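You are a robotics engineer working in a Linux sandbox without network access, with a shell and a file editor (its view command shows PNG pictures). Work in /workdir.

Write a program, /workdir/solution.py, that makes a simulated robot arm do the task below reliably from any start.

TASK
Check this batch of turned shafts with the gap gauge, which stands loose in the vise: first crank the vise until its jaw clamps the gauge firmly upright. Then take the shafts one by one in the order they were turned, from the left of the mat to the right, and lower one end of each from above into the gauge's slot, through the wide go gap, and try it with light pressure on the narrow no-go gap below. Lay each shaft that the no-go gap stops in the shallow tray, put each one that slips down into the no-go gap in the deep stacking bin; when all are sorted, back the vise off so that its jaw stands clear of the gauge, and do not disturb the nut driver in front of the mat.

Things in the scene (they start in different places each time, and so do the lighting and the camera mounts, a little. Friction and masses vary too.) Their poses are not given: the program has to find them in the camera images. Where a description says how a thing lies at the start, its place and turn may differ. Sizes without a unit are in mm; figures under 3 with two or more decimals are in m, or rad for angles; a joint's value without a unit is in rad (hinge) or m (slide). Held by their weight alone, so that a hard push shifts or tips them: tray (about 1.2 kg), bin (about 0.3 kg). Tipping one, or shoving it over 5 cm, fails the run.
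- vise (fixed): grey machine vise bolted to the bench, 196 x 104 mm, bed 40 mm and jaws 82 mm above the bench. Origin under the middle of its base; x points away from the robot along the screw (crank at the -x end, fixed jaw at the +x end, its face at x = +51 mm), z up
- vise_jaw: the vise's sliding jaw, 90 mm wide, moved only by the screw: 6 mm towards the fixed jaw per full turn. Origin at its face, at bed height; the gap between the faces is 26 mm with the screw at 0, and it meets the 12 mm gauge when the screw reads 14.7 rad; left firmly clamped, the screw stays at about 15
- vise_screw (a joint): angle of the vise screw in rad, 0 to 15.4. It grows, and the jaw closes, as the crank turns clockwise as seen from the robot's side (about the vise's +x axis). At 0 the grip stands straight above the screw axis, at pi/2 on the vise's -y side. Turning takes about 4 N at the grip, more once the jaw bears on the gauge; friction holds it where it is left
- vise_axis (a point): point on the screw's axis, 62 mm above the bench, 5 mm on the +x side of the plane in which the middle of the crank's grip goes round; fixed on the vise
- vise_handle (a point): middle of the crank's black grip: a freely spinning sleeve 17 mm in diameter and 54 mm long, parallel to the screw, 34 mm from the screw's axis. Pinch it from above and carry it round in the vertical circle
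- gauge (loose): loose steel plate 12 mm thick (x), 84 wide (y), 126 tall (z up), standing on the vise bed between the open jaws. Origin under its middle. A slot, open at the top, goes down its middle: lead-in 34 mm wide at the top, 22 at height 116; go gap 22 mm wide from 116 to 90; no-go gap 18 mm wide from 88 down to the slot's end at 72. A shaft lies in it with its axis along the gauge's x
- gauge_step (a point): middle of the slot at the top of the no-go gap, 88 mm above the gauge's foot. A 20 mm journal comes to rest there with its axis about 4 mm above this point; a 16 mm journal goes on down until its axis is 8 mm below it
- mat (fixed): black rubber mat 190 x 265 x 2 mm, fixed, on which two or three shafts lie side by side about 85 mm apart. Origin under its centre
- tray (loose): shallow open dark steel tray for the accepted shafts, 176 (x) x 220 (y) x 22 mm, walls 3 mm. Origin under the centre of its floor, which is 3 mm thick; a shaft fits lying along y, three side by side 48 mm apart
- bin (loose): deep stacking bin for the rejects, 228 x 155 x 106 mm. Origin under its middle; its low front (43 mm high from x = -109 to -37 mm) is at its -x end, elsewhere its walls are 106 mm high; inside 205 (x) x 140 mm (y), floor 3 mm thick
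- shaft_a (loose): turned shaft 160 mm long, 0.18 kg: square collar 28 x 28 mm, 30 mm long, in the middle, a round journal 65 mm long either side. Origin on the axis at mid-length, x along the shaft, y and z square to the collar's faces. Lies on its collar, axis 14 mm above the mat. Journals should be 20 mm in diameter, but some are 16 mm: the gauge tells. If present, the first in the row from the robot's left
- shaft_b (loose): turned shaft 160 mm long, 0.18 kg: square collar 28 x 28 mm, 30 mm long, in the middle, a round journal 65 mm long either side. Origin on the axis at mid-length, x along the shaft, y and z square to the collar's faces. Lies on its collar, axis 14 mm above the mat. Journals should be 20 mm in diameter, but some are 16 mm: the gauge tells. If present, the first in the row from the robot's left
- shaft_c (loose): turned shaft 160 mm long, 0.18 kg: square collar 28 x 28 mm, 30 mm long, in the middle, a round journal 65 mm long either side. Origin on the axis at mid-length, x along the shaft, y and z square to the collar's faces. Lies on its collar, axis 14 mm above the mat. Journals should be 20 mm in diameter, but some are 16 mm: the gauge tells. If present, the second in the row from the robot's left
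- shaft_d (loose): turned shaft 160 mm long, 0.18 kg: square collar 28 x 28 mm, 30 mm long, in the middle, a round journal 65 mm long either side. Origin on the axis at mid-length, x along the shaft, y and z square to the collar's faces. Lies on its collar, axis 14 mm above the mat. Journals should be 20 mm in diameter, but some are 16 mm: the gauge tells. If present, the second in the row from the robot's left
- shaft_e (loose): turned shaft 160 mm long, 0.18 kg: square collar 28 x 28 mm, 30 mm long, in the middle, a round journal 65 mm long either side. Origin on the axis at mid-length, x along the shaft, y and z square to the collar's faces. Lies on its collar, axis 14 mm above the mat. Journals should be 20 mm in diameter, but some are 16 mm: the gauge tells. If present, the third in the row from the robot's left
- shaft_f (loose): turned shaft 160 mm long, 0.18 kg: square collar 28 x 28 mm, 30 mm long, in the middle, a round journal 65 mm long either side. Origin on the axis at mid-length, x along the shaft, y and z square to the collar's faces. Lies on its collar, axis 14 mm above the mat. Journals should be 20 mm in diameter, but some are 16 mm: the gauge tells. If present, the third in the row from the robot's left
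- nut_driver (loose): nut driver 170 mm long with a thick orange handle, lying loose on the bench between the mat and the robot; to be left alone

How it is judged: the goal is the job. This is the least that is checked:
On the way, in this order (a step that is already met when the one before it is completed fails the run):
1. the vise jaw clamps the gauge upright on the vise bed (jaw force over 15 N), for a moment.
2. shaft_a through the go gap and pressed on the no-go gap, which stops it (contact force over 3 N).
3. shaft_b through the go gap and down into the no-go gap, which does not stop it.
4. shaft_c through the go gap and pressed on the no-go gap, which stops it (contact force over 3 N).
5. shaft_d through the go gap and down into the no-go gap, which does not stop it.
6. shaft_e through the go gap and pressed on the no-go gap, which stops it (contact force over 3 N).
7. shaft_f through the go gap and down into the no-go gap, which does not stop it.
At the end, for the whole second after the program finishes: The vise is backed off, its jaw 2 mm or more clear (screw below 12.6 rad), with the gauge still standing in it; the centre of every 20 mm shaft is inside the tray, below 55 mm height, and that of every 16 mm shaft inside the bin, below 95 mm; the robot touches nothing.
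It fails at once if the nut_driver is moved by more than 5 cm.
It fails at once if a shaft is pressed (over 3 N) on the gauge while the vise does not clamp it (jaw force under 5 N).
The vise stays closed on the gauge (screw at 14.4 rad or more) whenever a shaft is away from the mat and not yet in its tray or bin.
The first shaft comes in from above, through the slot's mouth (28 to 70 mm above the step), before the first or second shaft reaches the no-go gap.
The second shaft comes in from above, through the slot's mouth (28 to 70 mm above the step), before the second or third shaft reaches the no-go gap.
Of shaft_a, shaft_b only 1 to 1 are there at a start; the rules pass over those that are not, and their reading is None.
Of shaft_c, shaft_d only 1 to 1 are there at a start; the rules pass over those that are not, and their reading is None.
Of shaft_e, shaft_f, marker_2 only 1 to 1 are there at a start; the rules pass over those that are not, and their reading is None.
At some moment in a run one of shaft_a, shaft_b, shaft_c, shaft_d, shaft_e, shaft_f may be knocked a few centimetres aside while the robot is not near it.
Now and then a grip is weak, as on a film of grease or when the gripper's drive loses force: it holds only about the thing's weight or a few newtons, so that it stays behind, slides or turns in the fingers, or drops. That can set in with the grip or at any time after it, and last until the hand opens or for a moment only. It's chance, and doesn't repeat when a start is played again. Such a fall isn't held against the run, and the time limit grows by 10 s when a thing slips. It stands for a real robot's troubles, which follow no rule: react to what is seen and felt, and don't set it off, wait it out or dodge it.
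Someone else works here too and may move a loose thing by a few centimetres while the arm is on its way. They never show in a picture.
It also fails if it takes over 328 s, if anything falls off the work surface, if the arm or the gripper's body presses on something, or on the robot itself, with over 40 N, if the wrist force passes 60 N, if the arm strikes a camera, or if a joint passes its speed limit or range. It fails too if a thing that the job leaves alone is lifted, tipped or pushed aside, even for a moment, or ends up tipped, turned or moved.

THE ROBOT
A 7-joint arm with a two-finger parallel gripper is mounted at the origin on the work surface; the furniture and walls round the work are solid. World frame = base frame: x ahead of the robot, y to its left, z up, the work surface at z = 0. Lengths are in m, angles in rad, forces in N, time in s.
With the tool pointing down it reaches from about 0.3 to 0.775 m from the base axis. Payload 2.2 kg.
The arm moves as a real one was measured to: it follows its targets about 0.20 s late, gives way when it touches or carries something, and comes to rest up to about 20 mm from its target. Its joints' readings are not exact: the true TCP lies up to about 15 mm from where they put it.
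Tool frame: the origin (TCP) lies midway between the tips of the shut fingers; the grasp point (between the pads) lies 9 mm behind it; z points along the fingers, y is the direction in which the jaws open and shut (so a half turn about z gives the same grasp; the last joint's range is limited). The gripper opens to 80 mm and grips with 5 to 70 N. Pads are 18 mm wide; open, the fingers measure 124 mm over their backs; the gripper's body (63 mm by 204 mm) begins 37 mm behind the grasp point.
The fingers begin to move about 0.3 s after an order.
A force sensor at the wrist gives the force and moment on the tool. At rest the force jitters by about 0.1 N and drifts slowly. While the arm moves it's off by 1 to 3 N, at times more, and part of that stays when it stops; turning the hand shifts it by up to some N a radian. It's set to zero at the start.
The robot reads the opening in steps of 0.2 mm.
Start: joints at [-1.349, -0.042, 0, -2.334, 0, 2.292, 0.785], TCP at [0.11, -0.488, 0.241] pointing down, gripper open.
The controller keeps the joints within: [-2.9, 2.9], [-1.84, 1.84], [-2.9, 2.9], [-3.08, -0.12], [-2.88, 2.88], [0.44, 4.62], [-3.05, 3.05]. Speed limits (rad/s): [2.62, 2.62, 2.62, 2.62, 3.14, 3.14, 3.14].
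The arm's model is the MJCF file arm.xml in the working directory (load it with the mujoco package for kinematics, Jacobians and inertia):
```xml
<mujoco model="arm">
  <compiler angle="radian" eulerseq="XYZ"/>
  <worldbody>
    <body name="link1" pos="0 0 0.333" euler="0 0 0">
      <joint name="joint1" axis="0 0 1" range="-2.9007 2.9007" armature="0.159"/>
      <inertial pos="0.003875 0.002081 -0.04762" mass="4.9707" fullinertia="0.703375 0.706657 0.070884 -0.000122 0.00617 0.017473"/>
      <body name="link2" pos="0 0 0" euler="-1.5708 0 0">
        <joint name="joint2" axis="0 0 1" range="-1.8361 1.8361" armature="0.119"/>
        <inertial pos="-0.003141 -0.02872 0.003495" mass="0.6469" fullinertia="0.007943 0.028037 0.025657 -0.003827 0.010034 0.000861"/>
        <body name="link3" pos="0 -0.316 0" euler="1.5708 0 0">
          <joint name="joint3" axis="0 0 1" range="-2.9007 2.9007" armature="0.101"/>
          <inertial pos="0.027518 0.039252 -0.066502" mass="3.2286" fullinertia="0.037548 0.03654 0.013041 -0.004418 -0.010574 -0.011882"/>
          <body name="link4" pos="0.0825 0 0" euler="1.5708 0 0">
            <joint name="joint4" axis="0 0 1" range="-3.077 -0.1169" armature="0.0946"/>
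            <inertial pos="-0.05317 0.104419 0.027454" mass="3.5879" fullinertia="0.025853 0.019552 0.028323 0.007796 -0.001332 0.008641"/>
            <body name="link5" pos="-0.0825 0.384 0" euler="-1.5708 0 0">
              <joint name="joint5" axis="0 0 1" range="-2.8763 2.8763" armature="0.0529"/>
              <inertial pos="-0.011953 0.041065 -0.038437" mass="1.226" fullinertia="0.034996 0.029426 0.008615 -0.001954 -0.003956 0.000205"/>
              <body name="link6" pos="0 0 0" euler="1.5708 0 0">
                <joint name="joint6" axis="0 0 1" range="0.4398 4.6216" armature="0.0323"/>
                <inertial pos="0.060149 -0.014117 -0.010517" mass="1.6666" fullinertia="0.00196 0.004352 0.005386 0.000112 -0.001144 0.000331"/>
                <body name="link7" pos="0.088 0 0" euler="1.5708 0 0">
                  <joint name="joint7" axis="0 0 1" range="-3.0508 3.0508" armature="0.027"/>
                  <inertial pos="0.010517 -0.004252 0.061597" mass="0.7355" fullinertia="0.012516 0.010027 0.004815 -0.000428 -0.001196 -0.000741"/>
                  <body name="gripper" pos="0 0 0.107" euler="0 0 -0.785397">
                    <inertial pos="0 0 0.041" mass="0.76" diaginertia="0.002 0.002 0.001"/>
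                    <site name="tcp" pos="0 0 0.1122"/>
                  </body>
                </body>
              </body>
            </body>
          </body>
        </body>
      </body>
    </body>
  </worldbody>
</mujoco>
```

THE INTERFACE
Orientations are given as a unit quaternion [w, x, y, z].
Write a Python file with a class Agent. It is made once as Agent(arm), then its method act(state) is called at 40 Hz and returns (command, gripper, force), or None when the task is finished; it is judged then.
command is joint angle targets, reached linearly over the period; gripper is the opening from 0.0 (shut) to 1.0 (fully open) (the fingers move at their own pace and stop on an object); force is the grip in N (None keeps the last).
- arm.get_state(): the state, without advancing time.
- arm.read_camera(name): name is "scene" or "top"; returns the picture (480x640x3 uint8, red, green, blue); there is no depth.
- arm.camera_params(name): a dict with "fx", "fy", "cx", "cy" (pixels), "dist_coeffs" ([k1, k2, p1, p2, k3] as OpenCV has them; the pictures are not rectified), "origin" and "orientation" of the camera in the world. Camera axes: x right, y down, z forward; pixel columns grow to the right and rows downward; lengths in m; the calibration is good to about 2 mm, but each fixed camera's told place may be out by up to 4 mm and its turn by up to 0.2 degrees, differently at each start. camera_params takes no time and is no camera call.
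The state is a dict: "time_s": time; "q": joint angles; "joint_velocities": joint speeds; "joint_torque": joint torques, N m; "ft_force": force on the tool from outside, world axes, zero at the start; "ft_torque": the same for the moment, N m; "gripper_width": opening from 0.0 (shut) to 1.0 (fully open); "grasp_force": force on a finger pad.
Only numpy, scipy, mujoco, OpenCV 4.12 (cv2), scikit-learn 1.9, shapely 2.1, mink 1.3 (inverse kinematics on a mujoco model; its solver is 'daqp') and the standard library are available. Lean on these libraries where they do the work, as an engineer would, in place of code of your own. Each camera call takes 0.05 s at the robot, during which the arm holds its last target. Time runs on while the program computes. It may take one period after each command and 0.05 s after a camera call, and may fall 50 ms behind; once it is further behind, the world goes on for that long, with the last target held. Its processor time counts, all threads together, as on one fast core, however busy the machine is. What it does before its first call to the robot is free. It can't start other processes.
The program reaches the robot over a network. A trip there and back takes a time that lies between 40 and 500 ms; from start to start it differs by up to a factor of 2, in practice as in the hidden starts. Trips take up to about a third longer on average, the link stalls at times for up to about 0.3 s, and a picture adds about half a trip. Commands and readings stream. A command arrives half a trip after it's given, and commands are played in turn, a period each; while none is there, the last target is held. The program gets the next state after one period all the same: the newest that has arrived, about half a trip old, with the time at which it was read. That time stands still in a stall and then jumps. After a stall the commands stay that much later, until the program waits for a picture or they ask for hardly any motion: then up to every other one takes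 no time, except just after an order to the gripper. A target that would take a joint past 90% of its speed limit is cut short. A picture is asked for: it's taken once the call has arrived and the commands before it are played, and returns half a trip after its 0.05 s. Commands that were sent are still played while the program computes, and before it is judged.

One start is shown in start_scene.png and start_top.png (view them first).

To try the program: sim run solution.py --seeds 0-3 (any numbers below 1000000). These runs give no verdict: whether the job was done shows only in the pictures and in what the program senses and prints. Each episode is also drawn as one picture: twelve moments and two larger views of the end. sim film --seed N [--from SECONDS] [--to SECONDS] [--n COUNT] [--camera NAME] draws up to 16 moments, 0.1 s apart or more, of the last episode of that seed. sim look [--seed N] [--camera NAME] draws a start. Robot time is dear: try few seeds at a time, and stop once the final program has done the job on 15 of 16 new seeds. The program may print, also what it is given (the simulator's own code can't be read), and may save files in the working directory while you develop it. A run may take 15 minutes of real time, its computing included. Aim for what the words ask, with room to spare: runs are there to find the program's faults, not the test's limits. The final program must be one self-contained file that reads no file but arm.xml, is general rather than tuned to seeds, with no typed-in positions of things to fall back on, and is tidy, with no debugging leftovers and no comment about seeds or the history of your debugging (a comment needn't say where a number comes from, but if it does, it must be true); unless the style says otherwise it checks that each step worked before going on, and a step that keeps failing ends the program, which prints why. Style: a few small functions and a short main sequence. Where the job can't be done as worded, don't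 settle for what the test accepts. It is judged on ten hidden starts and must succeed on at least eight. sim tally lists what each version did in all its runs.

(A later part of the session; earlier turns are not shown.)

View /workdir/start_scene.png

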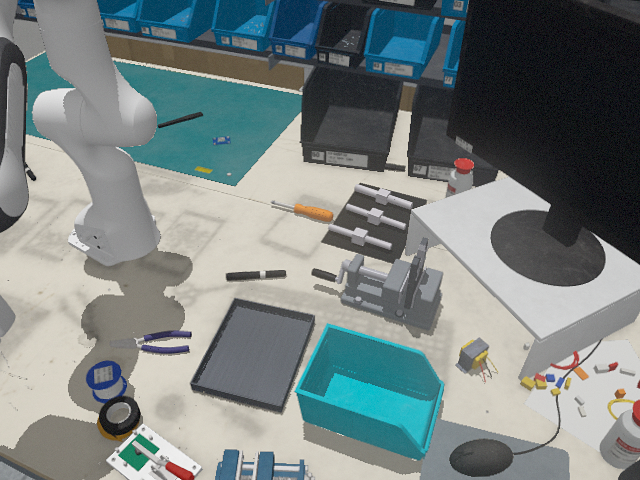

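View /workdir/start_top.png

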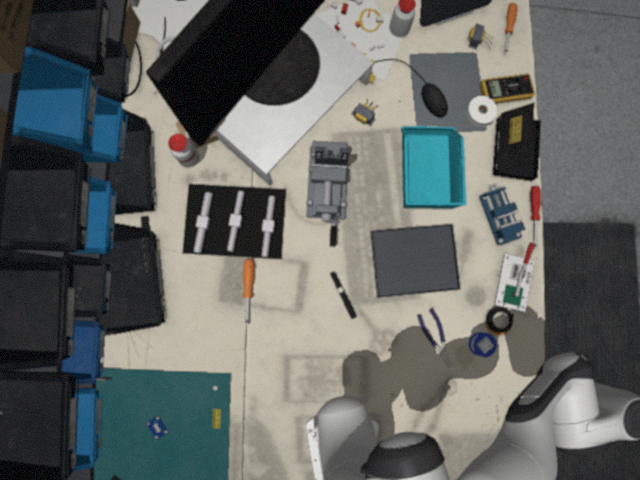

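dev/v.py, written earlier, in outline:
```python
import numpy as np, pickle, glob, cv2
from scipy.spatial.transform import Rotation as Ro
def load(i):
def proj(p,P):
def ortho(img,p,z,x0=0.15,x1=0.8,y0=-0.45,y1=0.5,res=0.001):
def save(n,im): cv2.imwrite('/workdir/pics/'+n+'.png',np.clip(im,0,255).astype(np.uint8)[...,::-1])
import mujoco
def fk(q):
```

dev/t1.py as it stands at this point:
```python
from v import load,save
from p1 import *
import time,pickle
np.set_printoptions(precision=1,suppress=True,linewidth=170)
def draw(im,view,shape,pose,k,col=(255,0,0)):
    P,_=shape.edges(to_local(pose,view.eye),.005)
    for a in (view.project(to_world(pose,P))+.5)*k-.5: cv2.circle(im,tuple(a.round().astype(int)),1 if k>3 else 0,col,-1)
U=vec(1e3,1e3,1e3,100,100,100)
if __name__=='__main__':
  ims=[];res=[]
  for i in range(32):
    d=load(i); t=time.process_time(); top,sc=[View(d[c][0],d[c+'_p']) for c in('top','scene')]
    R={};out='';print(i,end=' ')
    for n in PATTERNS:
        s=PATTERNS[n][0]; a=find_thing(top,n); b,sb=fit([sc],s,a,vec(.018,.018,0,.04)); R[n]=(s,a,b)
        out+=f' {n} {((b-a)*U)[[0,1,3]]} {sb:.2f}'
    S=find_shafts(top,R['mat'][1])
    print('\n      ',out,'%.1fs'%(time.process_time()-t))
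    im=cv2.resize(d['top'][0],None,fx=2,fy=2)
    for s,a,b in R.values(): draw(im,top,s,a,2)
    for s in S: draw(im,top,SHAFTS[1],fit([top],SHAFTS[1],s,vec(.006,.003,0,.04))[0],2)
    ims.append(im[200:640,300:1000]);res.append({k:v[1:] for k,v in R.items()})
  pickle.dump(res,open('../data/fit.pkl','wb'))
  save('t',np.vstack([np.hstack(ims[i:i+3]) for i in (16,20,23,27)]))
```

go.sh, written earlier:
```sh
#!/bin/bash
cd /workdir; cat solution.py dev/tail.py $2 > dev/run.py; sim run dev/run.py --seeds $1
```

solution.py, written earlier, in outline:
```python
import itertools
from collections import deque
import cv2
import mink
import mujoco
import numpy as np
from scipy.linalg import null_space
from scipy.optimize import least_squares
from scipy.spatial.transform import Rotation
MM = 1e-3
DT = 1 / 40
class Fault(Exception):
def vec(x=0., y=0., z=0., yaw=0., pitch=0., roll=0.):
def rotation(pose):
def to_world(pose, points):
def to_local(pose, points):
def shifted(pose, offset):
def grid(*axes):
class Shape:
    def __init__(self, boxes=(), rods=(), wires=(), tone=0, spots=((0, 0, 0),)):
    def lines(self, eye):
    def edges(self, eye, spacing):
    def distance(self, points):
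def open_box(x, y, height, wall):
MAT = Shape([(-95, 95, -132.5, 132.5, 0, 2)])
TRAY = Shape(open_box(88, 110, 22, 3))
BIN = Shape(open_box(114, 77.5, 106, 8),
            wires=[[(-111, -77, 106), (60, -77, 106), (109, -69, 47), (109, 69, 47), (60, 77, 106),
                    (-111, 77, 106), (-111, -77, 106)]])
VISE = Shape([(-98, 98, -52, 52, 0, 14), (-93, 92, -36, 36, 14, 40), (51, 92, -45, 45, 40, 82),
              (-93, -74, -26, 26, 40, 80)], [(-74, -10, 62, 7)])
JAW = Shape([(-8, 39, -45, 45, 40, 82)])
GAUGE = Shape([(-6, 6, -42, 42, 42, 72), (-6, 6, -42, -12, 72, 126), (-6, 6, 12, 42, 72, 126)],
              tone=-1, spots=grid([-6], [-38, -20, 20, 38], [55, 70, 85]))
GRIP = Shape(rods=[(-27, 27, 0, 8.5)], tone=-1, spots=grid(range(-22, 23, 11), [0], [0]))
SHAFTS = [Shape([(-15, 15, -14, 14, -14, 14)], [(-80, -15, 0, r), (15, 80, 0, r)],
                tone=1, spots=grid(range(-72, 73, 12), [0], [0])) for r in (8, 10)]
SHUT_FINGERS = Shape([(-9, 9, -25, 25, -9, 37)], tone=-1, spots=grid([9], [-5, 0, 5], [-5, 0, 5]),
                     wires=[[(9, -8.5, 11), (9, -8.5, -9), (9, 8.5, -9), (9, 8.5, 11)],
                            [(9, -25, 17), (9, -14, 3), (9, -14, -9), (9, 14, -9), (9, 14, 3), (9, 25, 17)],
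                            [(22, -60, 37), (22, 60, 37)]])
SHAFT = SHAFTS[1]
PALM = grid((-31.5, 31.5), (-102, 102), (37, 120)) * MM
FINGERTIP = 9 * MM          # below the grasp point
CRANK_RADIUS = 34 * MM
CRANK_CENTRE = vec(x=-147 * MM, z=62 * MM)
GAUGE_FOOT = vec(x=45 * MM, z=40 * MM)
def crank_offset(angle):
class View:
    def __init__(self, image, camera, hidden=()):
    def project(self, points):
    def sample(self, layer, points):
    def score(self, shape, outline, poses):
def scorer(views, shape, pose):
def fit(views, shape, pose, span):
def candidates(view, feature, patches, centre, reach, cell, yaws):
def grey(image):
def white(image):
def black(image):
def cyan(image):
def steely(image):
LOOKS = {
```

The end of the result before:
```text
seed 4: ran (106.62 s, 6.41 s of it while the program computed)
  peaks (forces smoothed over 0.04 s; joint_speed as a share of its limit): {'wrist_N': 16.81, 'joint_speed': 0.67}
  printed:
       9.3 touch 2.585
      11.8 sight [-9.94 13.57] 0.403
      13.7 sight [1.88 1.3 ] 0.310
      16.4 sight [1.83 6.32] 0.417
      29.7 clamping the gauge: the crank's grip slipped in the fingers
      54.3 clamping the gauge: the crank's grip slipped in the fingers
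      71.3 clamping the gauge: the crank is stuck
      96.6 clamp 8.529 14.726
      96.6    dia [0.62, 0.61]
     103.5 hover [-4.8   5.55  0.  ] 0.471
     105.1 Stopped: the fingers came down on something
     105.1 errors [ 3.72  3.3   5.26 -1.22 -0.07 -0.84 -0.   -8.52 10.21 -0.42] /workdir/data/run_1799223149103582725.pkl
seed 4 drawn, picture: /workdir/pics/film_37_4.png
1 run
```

```bash
cd /workdir/dev; cat > pl.py <<'E'
from v import *
import sys
L,P,O=pickle.load(open(sorted(glob.glob('../data/run_*%s*'%sys.argv[1].strip('-')))[-1],'rb'))
a,b=float(sys.argv[2]),float(sys.argv[3])
L=[l for l in L if a<=l['time_s']<=b]; g=lambda k:np.array([l[k] for l in L])
dbg=np.array([l['debug'] if l['debug'] is not None else [0]*8 for l in L])
h=g('hand')
plot('t',g('time_s'),[('hand',h[:,:3]),('hand-target',np.clip((h-g('target'))[:,:3]*1e3,-25,25)),('trim',g('trim')*[1e3,1e3,1e3,100,100,100]),('force',g('force')),('w,gf',np.c_[g('gripper_width')*80,g('grasp_force')]),('d01',dbg[:,:2]),('d23',dbg[:,2:4]),('d4-7',dbg[:,4:]*1e3)],H=190)
E
python pl.py - 16 106
```

View /workdir/pics/t.png

View /workdir/pics/film_37_4.png

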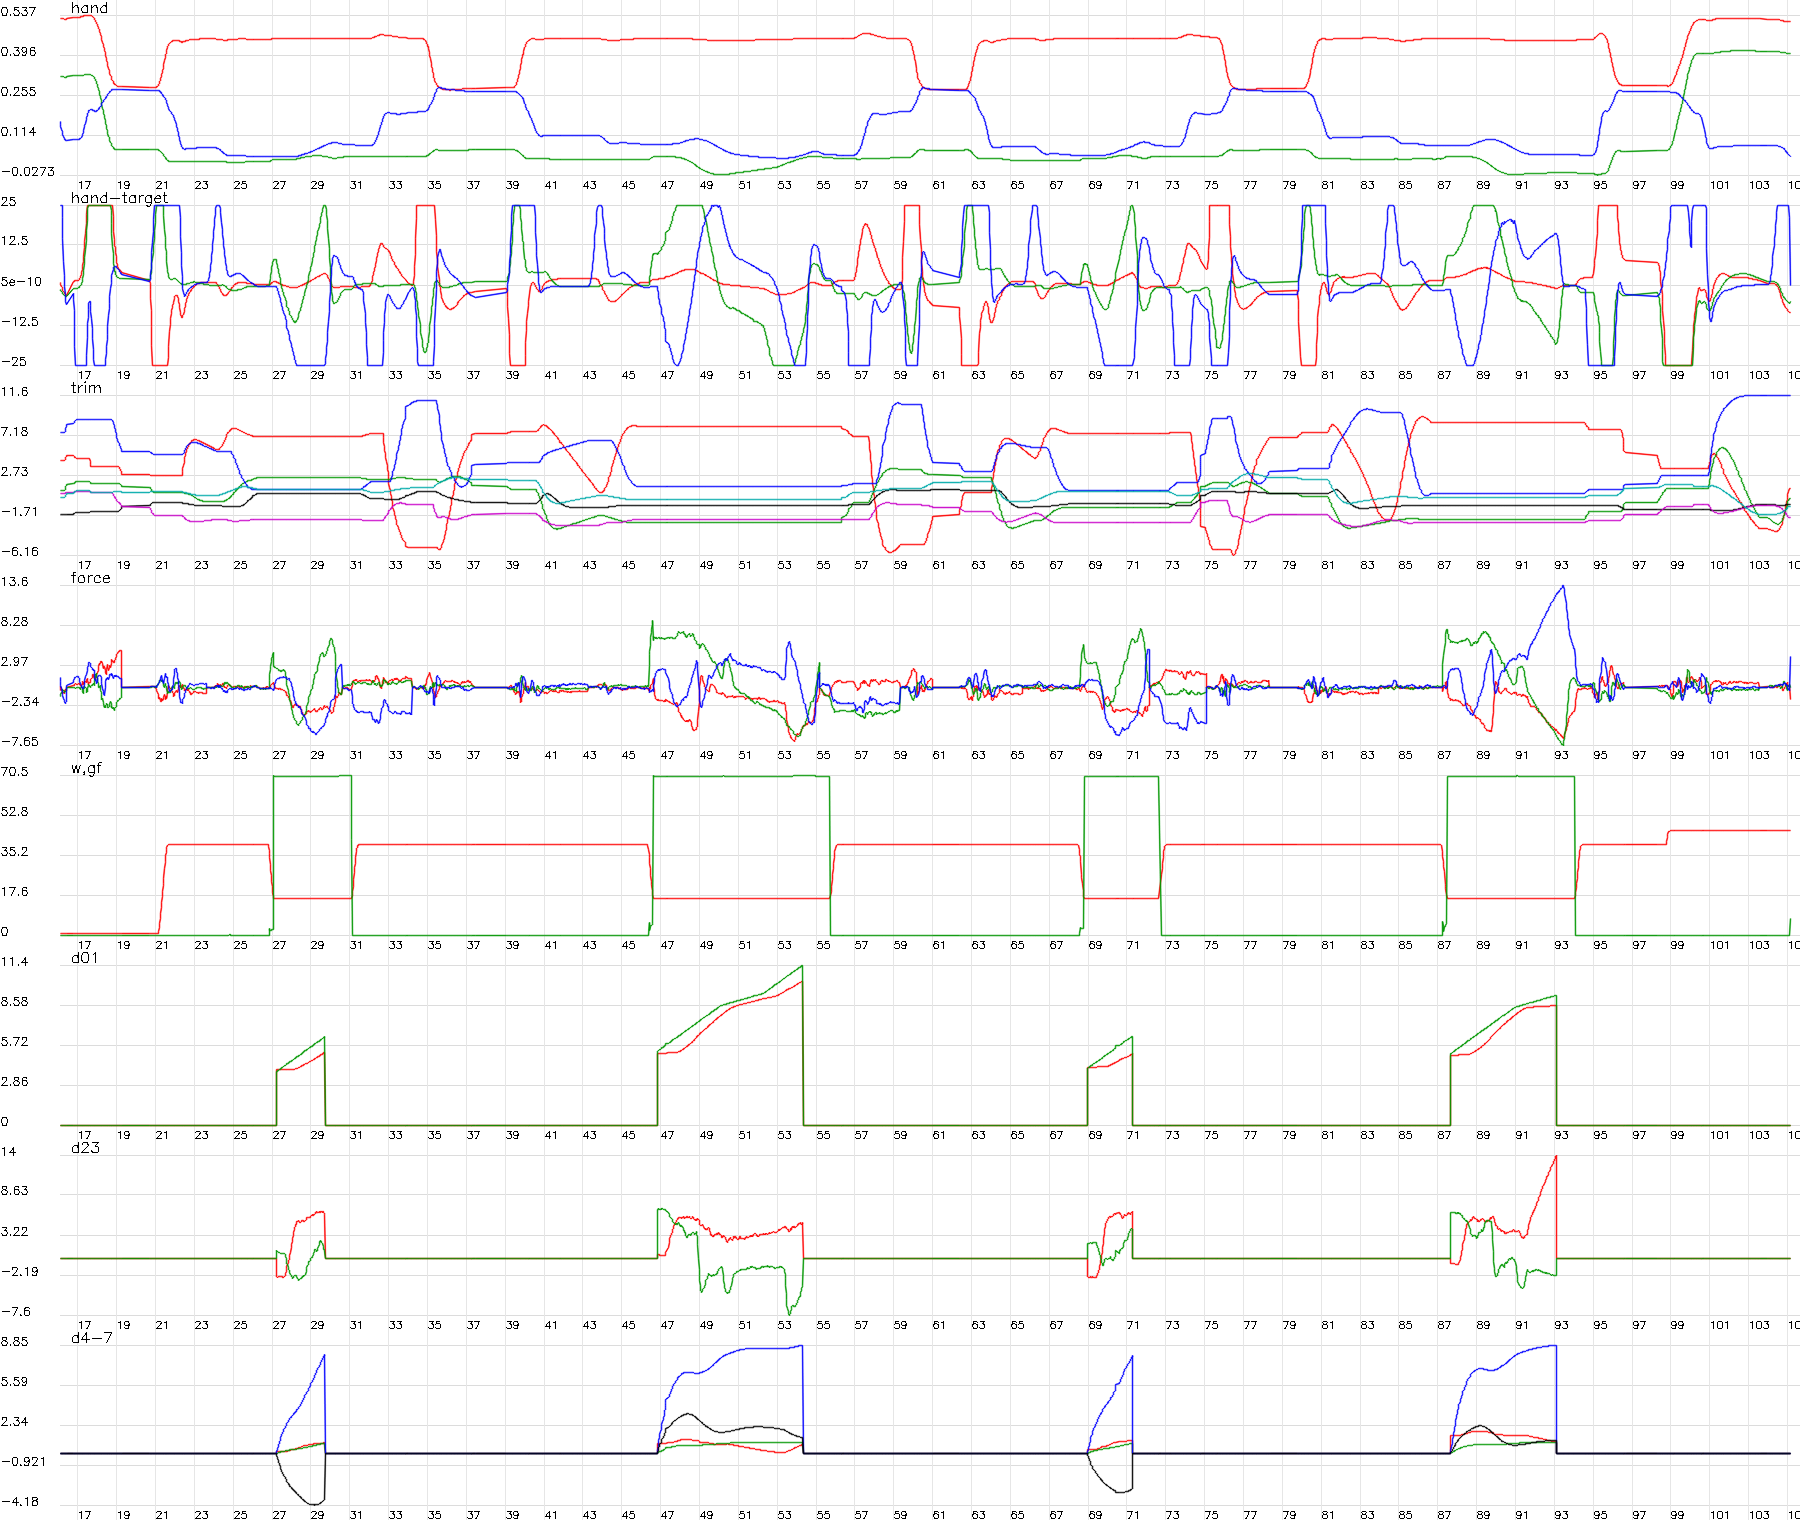

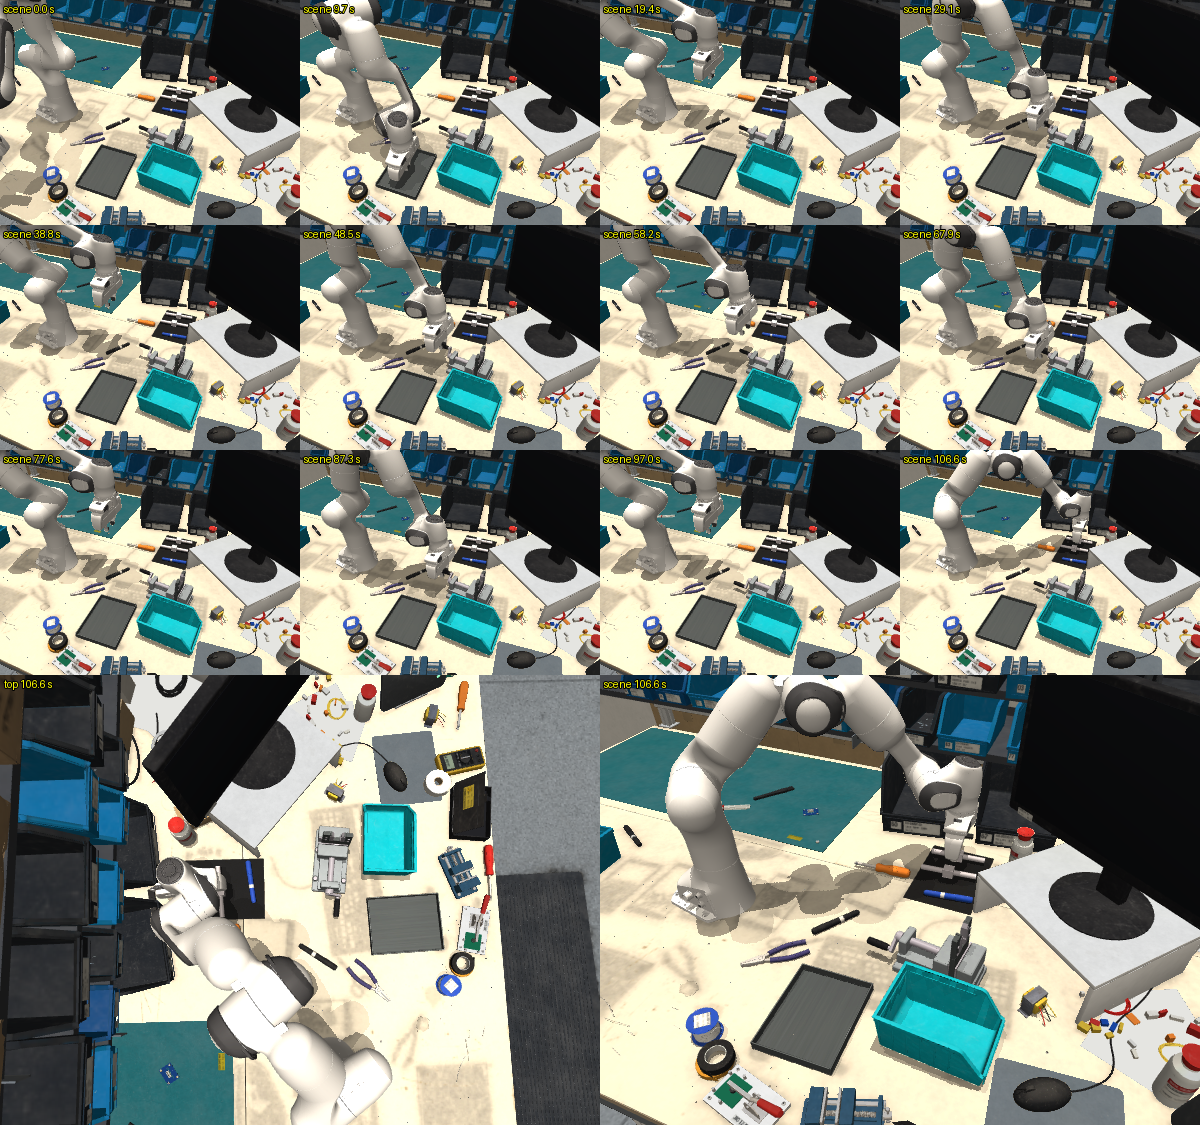

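```bash
cd /workdir/dev; cat > a1.py <<'E'
import sys; sys.path.insert(0,'..')
from solution import *
from v import fk,save,glob,pickle
from t1 import draw,U
L,P,O=pickle.load(open(sorted(glob.glob('../data/run_*'))[-1],'rb'))
top,sc=[View(p['im'],p['cam']) for p in P[:2]]
th=find_things(top); print('mismatch',camera_mismatch(sc,th)*1e3)
for n in th:
    a=fit([top],SHAPES[n],th[n],vec(.004,.004,0,.04))[0]; b=fit([sc],SHAPES[n],a,vec(.012,.012,0,.04))[0]; print(n,a*U,(b-a)*U)
t=np.array([l['time_s'] for l in L]); m=(t>47.5)&(t<54)
H=[]
for l in np.array(L)[m]:
    p,R=fk(l['q']); H.append(p-R[:,2]*.009)
H=to_local(th['vise'],np.array(H)); r=least_squares(lambda c:np.hypot(H[:,1]-c[0],H[:,2]-c[1])-c[2],[0,.06,.034]); print('raw circle',r.x*1e3,r.fun.std()*1e3,H[:,0].mean()*1e3)
ims=[]
for p in P[2:5]:
    l=L[np.searchsorted(t,p['t'])]; x,R=fk(l['q']); h=np.r_[x-R[:,2]*.009,Rotation.from_matrix(R@DOWN).as_euler('ZYX')]
    v=View(p['im'],P[1]['cam']); g,s=fit([v],SHUT_FINGERS,h,vec(.024,.024)); print(h*U,(g-h)*U,s,np.abs(l['joint_velocities']).max())
    im=cv2.resize(p['im'],None,fx=8,fy=8,interpolation=cv2.INTER_CUBIC); draw(im,v,SHUT_FINGERS,g,8); u,w=(v.project(h[:3])*8).astype(int); ims.append(im[w-200:w+150,u-200:u+200])
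save('s',np.hstack(ims))
E
python a1.py
```

View /workdir/pics/s.png

```text
mismatch [ 0.6 -2.6  0. ]
mat [525.2 321.3   0.    0.2   0.    0. ] [-3.1 -0.3  0.   0.4  0.   0. ]
tray [ 399.3 -238.8    0.     4.2    0.     0. ] [ 1.6 -5.3  0.   0.8  0.   0. ]
bin [ 655.3 -191.     0.    -4.8    0.     0. ] [ 4.1 -2.1  0.   0.   0.   0. ]
vise [602.1 -18.    0.  -10.8   0.    0. ] [-0.5 -3.   0.   0.6  0.   0. ]
raw circle [-5.1 68.3 34.2] 0.24807105546180794 -141.34199521381663
[ 458.4   -4.9  194.2 -113.6   -0.9   -0.9] [-9.5  7.7 -0.   0.   0.   0. ] 0.40515313 0.013013131455813022
[ 656.5  -41.8  224.  -137.9   -1.9    0.5] [-7.1  9.6 -0.2  0.   0.   0. ] 0.31134427 0.01457463973516951
[ 536.7  305.1   97.5 -134.2   -0.7   -1.5] [-11.1  11.4   0.    0.    0.    0. ] 0.41751614 0.01113729301326174
```

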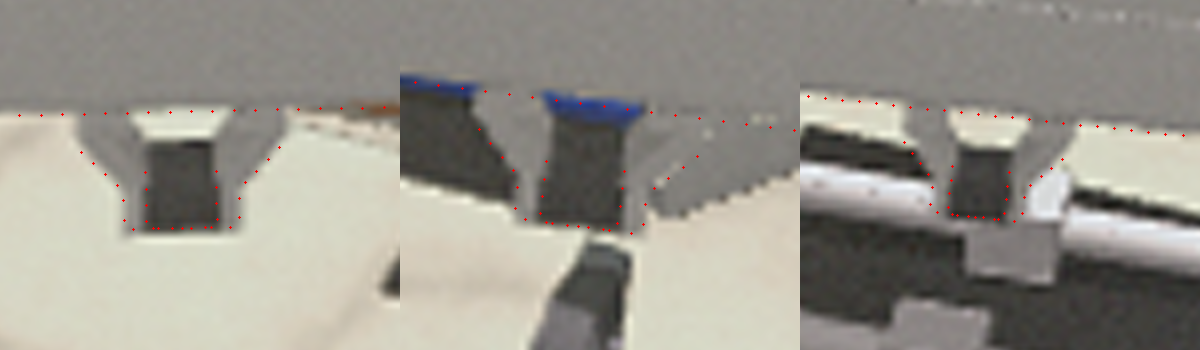

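```bash
cd /workdir/dev; cat > x1.py <<'E'

def job(robot):
    bench = Bench(robot)
    robot.opening=0
    print('vise',bench.vise*1e3)
    for p in (vec(.4,-.15,.2,-1.0),vec(.36,.08,.2,-1.1),vec(.36,.08,.2,2.04),vec(.36,.08,.2,.47),vec(.36,.08,.2,-1.1),vec(.36,.08,.06,-1.1),vec(.36,.08,.34,-1.1),vec(.45,.08,.3,0,-1.0),vec(.36,.08,.2,-1.1)):
        yield from robot.move(p); yield from robot.settle(.01)
        robot.look('top'); v=robot.look('scene',False)
        h=robot.hand.copy()
        if h[3]>1.5: h[3]-=np.pi
        g,s=fit([v],SHUT_FINGERS,h,vec(.024,.024)); print(h*1e3,(g-h)[:2]*1e3,s)
    angle, centre = yield from take_crank(robot, bench)
    print('held',to_local(bench.vise,robot.hand[:3])*1e3,angle); robot.look('top'); robot.look('scene')
    angle = yield from turn_crank(robot, bench, angle, centre, lambda a,f: .7 if a<angle+4 else None)
    print(robot.debug)
E
./go.sh 5 dev/x1.py; cat > a2.py <<'E'
import sys; sys.path.insert(0,'..')
from solution import *
from v import fk,save,glob,pickle
from t1 import draw,U
L,P,O=pickle.load(open(sorted(glob.glob('../data/run_*'))[-1],'rb'))
top,sc=[View(p['im'],p['cam']) for p in P[:2]]
vise=find_things(top)['vise']
H=np.array([l['hand'][:3] for l in L if l['debug'] is not None]);H=to_local(vise,H); r=least_squares(lambda c:np.hypot(H[:,1]-c[0],H[:,2]-c[1])-.034,[0,.06]); print('raw circle',r.x*1e3,r.fun.std()*1e3,H[:,0].mean()*1e3)
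ims=[]
for p in P[2:]:
    v=View(p['im'],p['cam']); im=cv2.resize(p['im'],None,fx=4,fy=4,interpolation=cv2.INTER_CUBIC); draw(im,v,Shape([(-9,9,-14,14,-9,9),(-20,20,-102,102,37,100)]),p['hand'],4); u,w=(v.project(p['hand'][:3])*4).astype(int); im=np.pad(im,((300,300),(300,300),(0,0))); ims.append(im[w+50:w+450,u+50:u+550])
save('s',np.vstack([np.hstack(ims[i:i+4]) for i in range(0,20,4)]))
E
python a2.py
```

View /workdir/pics/s.png

```text
seed 5: ran (39.4 s, 2.26 s of it while the program computed)
  peaks (forces smoothed over 0.04 s; joint_speed as a share of its limit): {'wrist_N': 3.65, 'joint_speed': 0.78}
  printed:
       0.0 vise [617.61  -1.77   0.   -78.     0.     0.  ]
       5.2 [ 392.33 -146.73  196.15 -988.31   13.82  -12.68] [-5.53  8.93] 0.309
       7.2 [  361.89    80.65   196.98 -1101.61     1.3    -13.99] [-9.44  8.  ] 0.544
      11.9 [  359.26    79.14   200.73 -1118.73    -0.23     8.36] [-8.15  8.88] 0.545
      14.7 [360.19  79.4  199.86 499.69   8.47 -10.98] [ 0.15 31.01] 0.152
      17.4 [  360.36    79.59   199.94 -1089.41    -9.98    -6.93] [-8.66  7.83] 0.547
      19.2 [  359.28    80.97    59.36 -1107.61     0.65     3.9 ] [-8.11  7.85] 0.377
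      21.4 [  363.53    82.95   339.45 -1104.58    -1.8     24.61] [-8.26  5.08] 0.381
      26.1 [ 450.89   79.91  304.57    2.39 -984.31  -32.98] [  4.6  -14.98] 0.352
      30.0 [  359.52    83.04   203.16 -1093.51     3.8     -2.33] [-8.61  6.86] 0.544
      37.2 held [-153.08    6.49   97.09] 6.080
      37.2 Stopped: the crank's grip slipped in the fingers
      37.2 errors [0. 0. 0. 0. 0. 0. 0. 0. 0. 0.] /workdir/data/run_1799223286506873314.pkl
seed 5 drawn, picture: /workdir/pics/film_38_5.png
1 run
Traceback (most recent call last):
  File "/workdir/dev/a2.py", line 8, in <module>
    H=np.array([l['hand'][:3] for l in L if l['debug'] is not None]);H=to_local(vise,H); r=least_squares(lambda c:np.hypot(H[:,1]-c[0],H[:,2]-c[1])-.034,[0,.06]); print('raw circle',r.x*1e3,r.fun.std()*1e3,H[:,0].mean()*1e3)
                                                                       ~~~~~~~~^^^^^^^^
  File "/workdir/dev/../solution.py", line 41, in to_local
    return (points - pose[:3]) @ rotation(pose)
            ~~~~~~~^~~~~~~~~~
ValueError: operands could not be broadcast together with shapes (0,) (3,)
```

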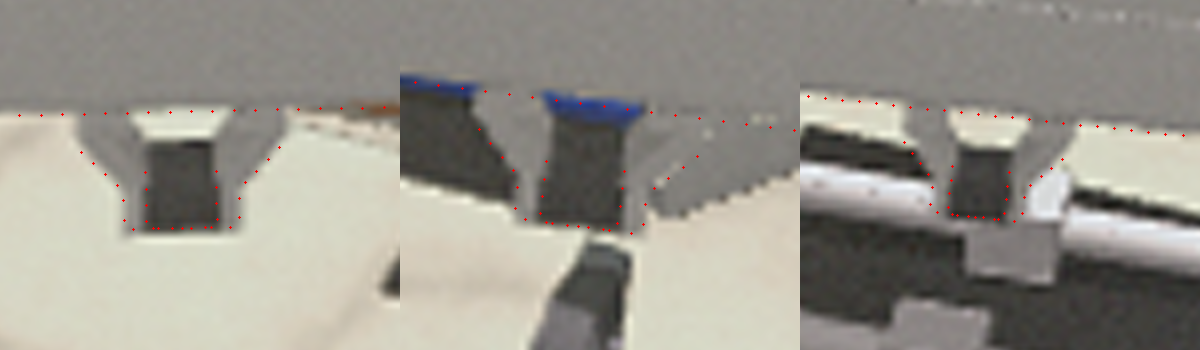

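```bash
cd /workdir/dev; sed -i '/raw circle/d' a2.py; echo "print(L[-1]['gripper_width']*80,L[-1]['force'])" >> a2.py; python a2.py
```

View /workdir/pics/s.png

```text
26.86111801242236 [-0.2 -0.1 -0.2]
```

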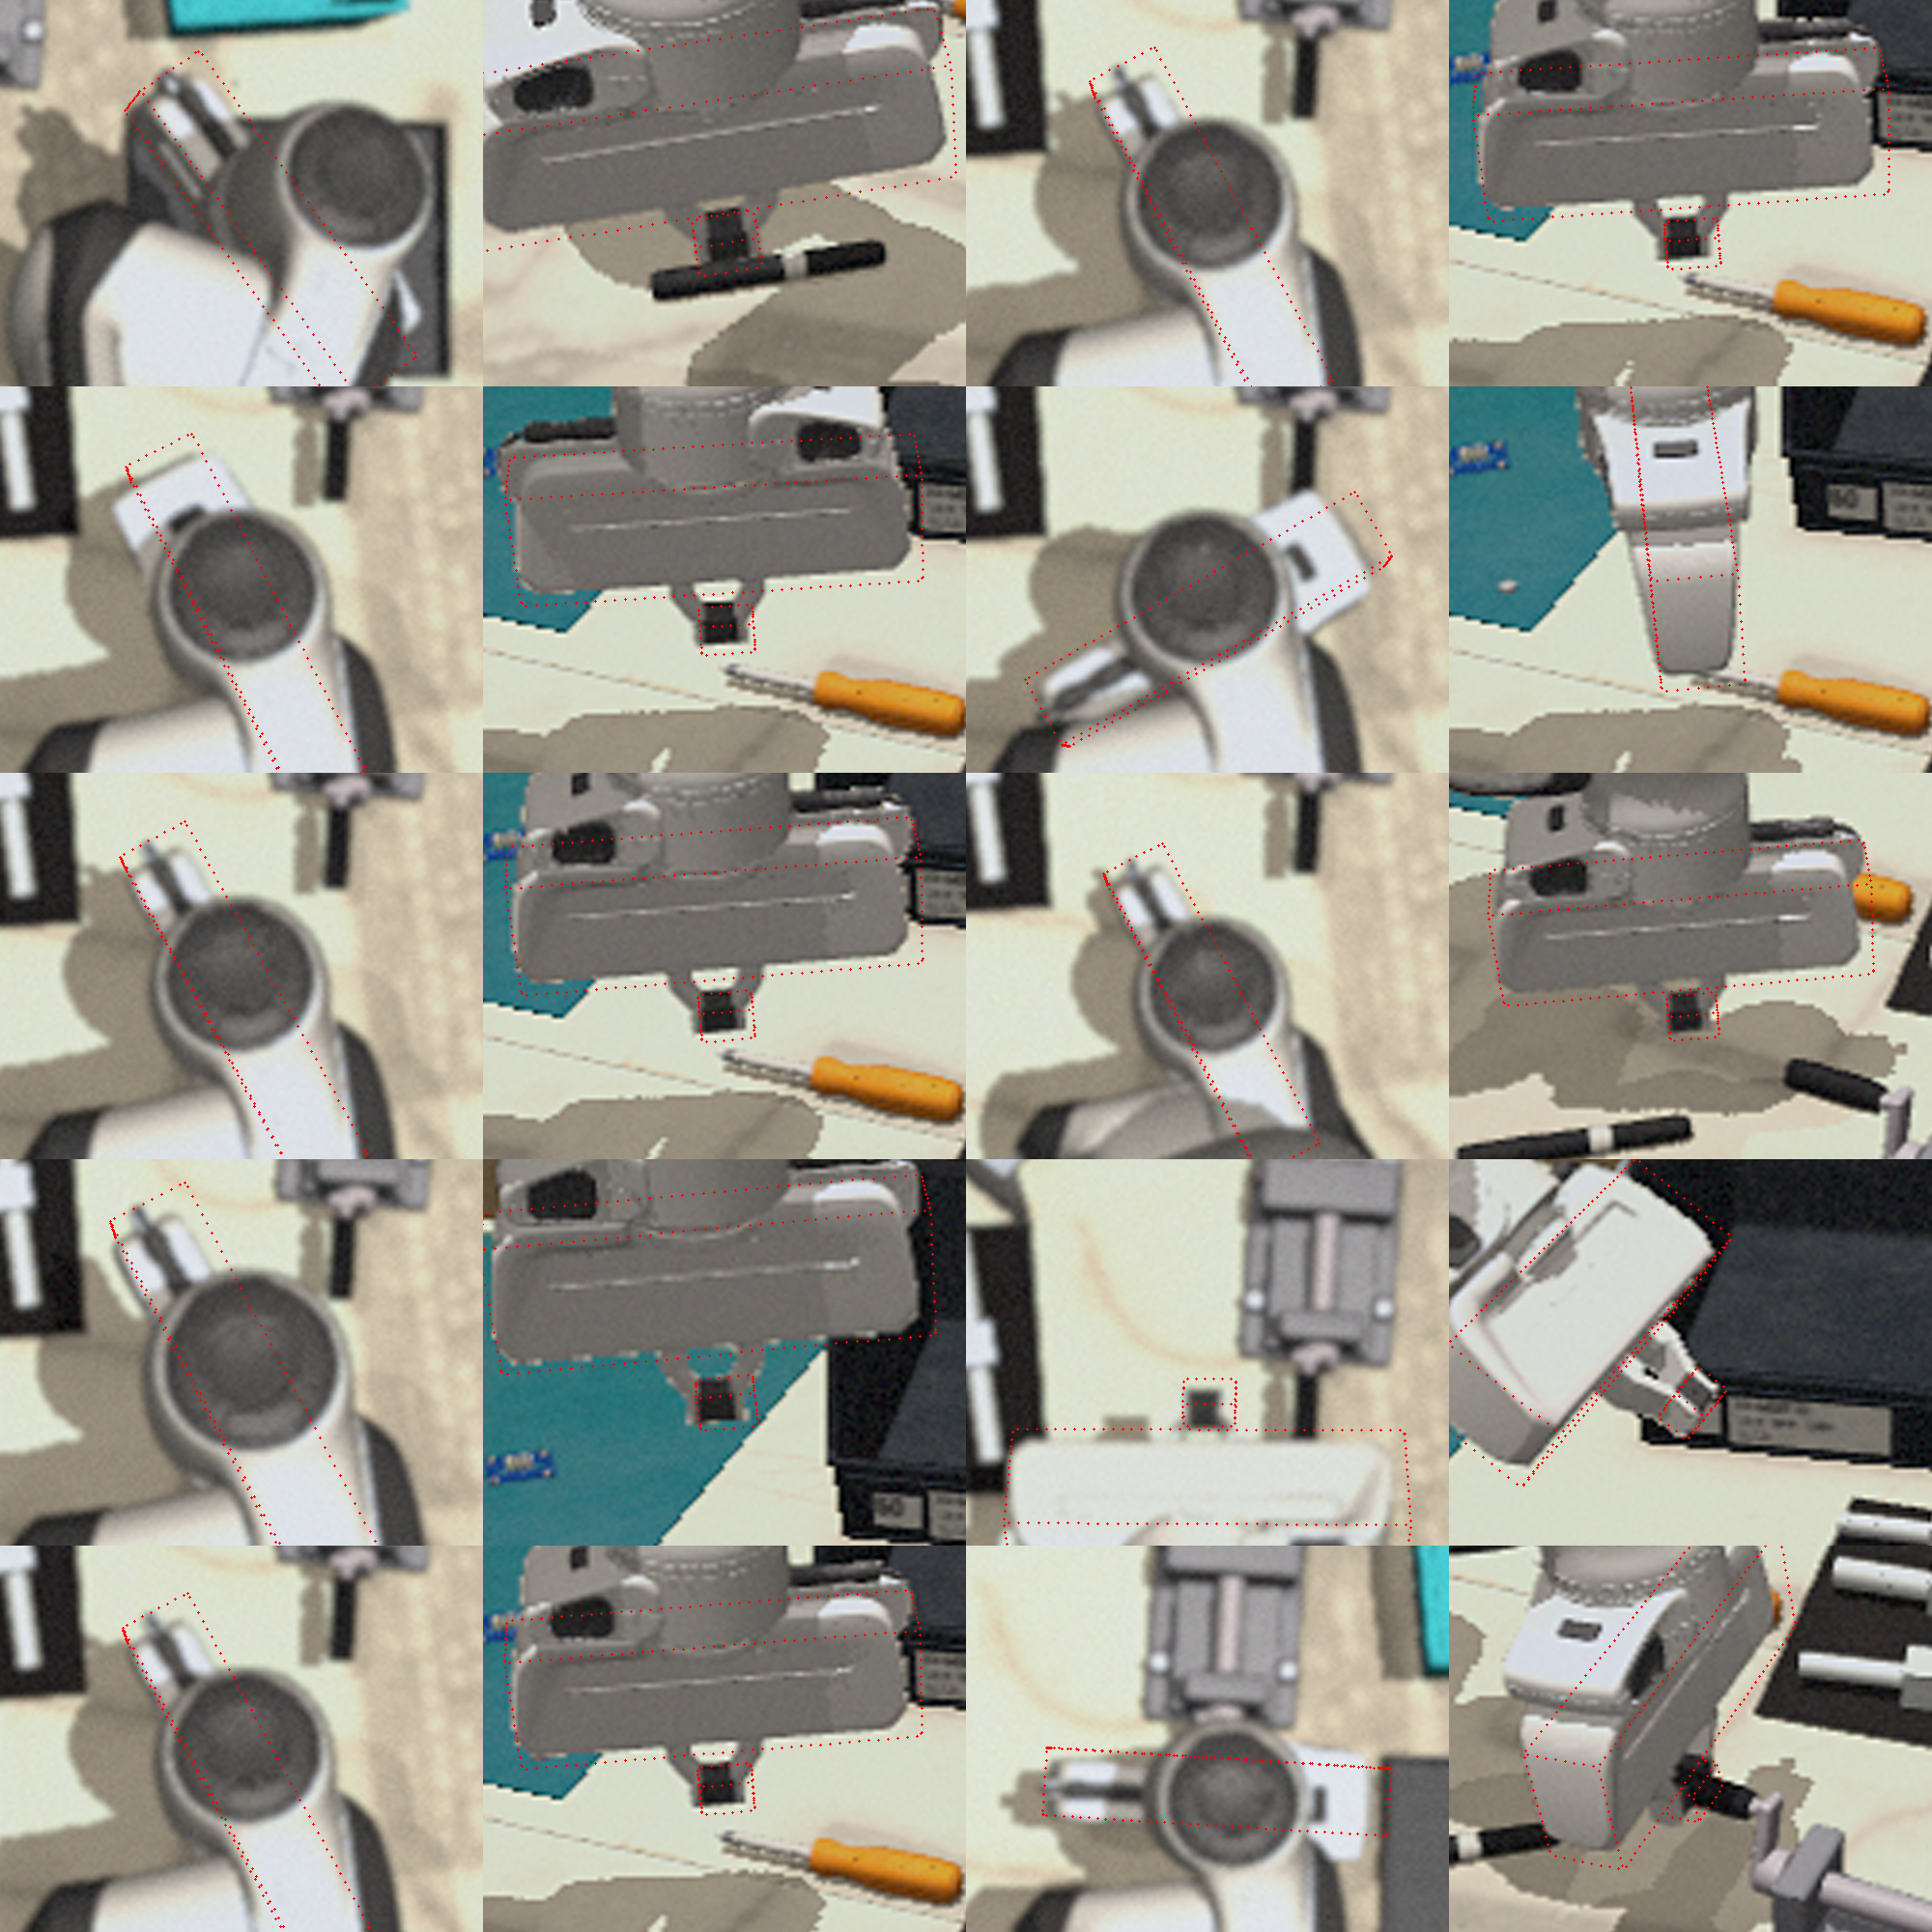

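```bash
cd /workdir/dev; cat > a3.py <<'E'
import sys; sys.path.insert(0,'..')
from solution import *
from v import fk,save,glob,pickle
from t1 import draw,U
ims=[]
def crop(im,v,h,s):
    im=cv2.resize(im,None,fx=12,fy=12,interpolation=cv2.INTER_CUBIC); draw(im,v,s,h,12); u,w=(v.project(h[:3])*12).astype(int); ims.append(im[w-300:w+300,u-300:u+300])
S=Shape([(-9,9,-14,14,-9,9)])
for f in sorted(glob.glob('../data/id*')):
    L,P,C=pickle.load(open(f,'rb')); q,w,a,b=P[-1]; x,R=fk(q); h=np.r_[x-R[:,2]*.009,Rotation.from_matrix(R@DOWN).as_euler('ZYX')]
    crop(b,View(b,C['scene']),h,S)
L,P,O=pickle.load(open(sorted(glob.glob('../data/run_*'))[-1],'rb'))
for k in (16,17,21,5): p=P[k]; crop(p['im'],View(p['im'],p['cam']),p['hand'],S)
save('s',np.vstack([np.hstack(ims[:3]),np.hstack(ims[3:])]))
print(P[1]['cam']['origin']-P[5]['cam']['origin'])
E
python a3.py
```

View /workdir/pics/s.png

```text
[ 0. -0.  0.]
```

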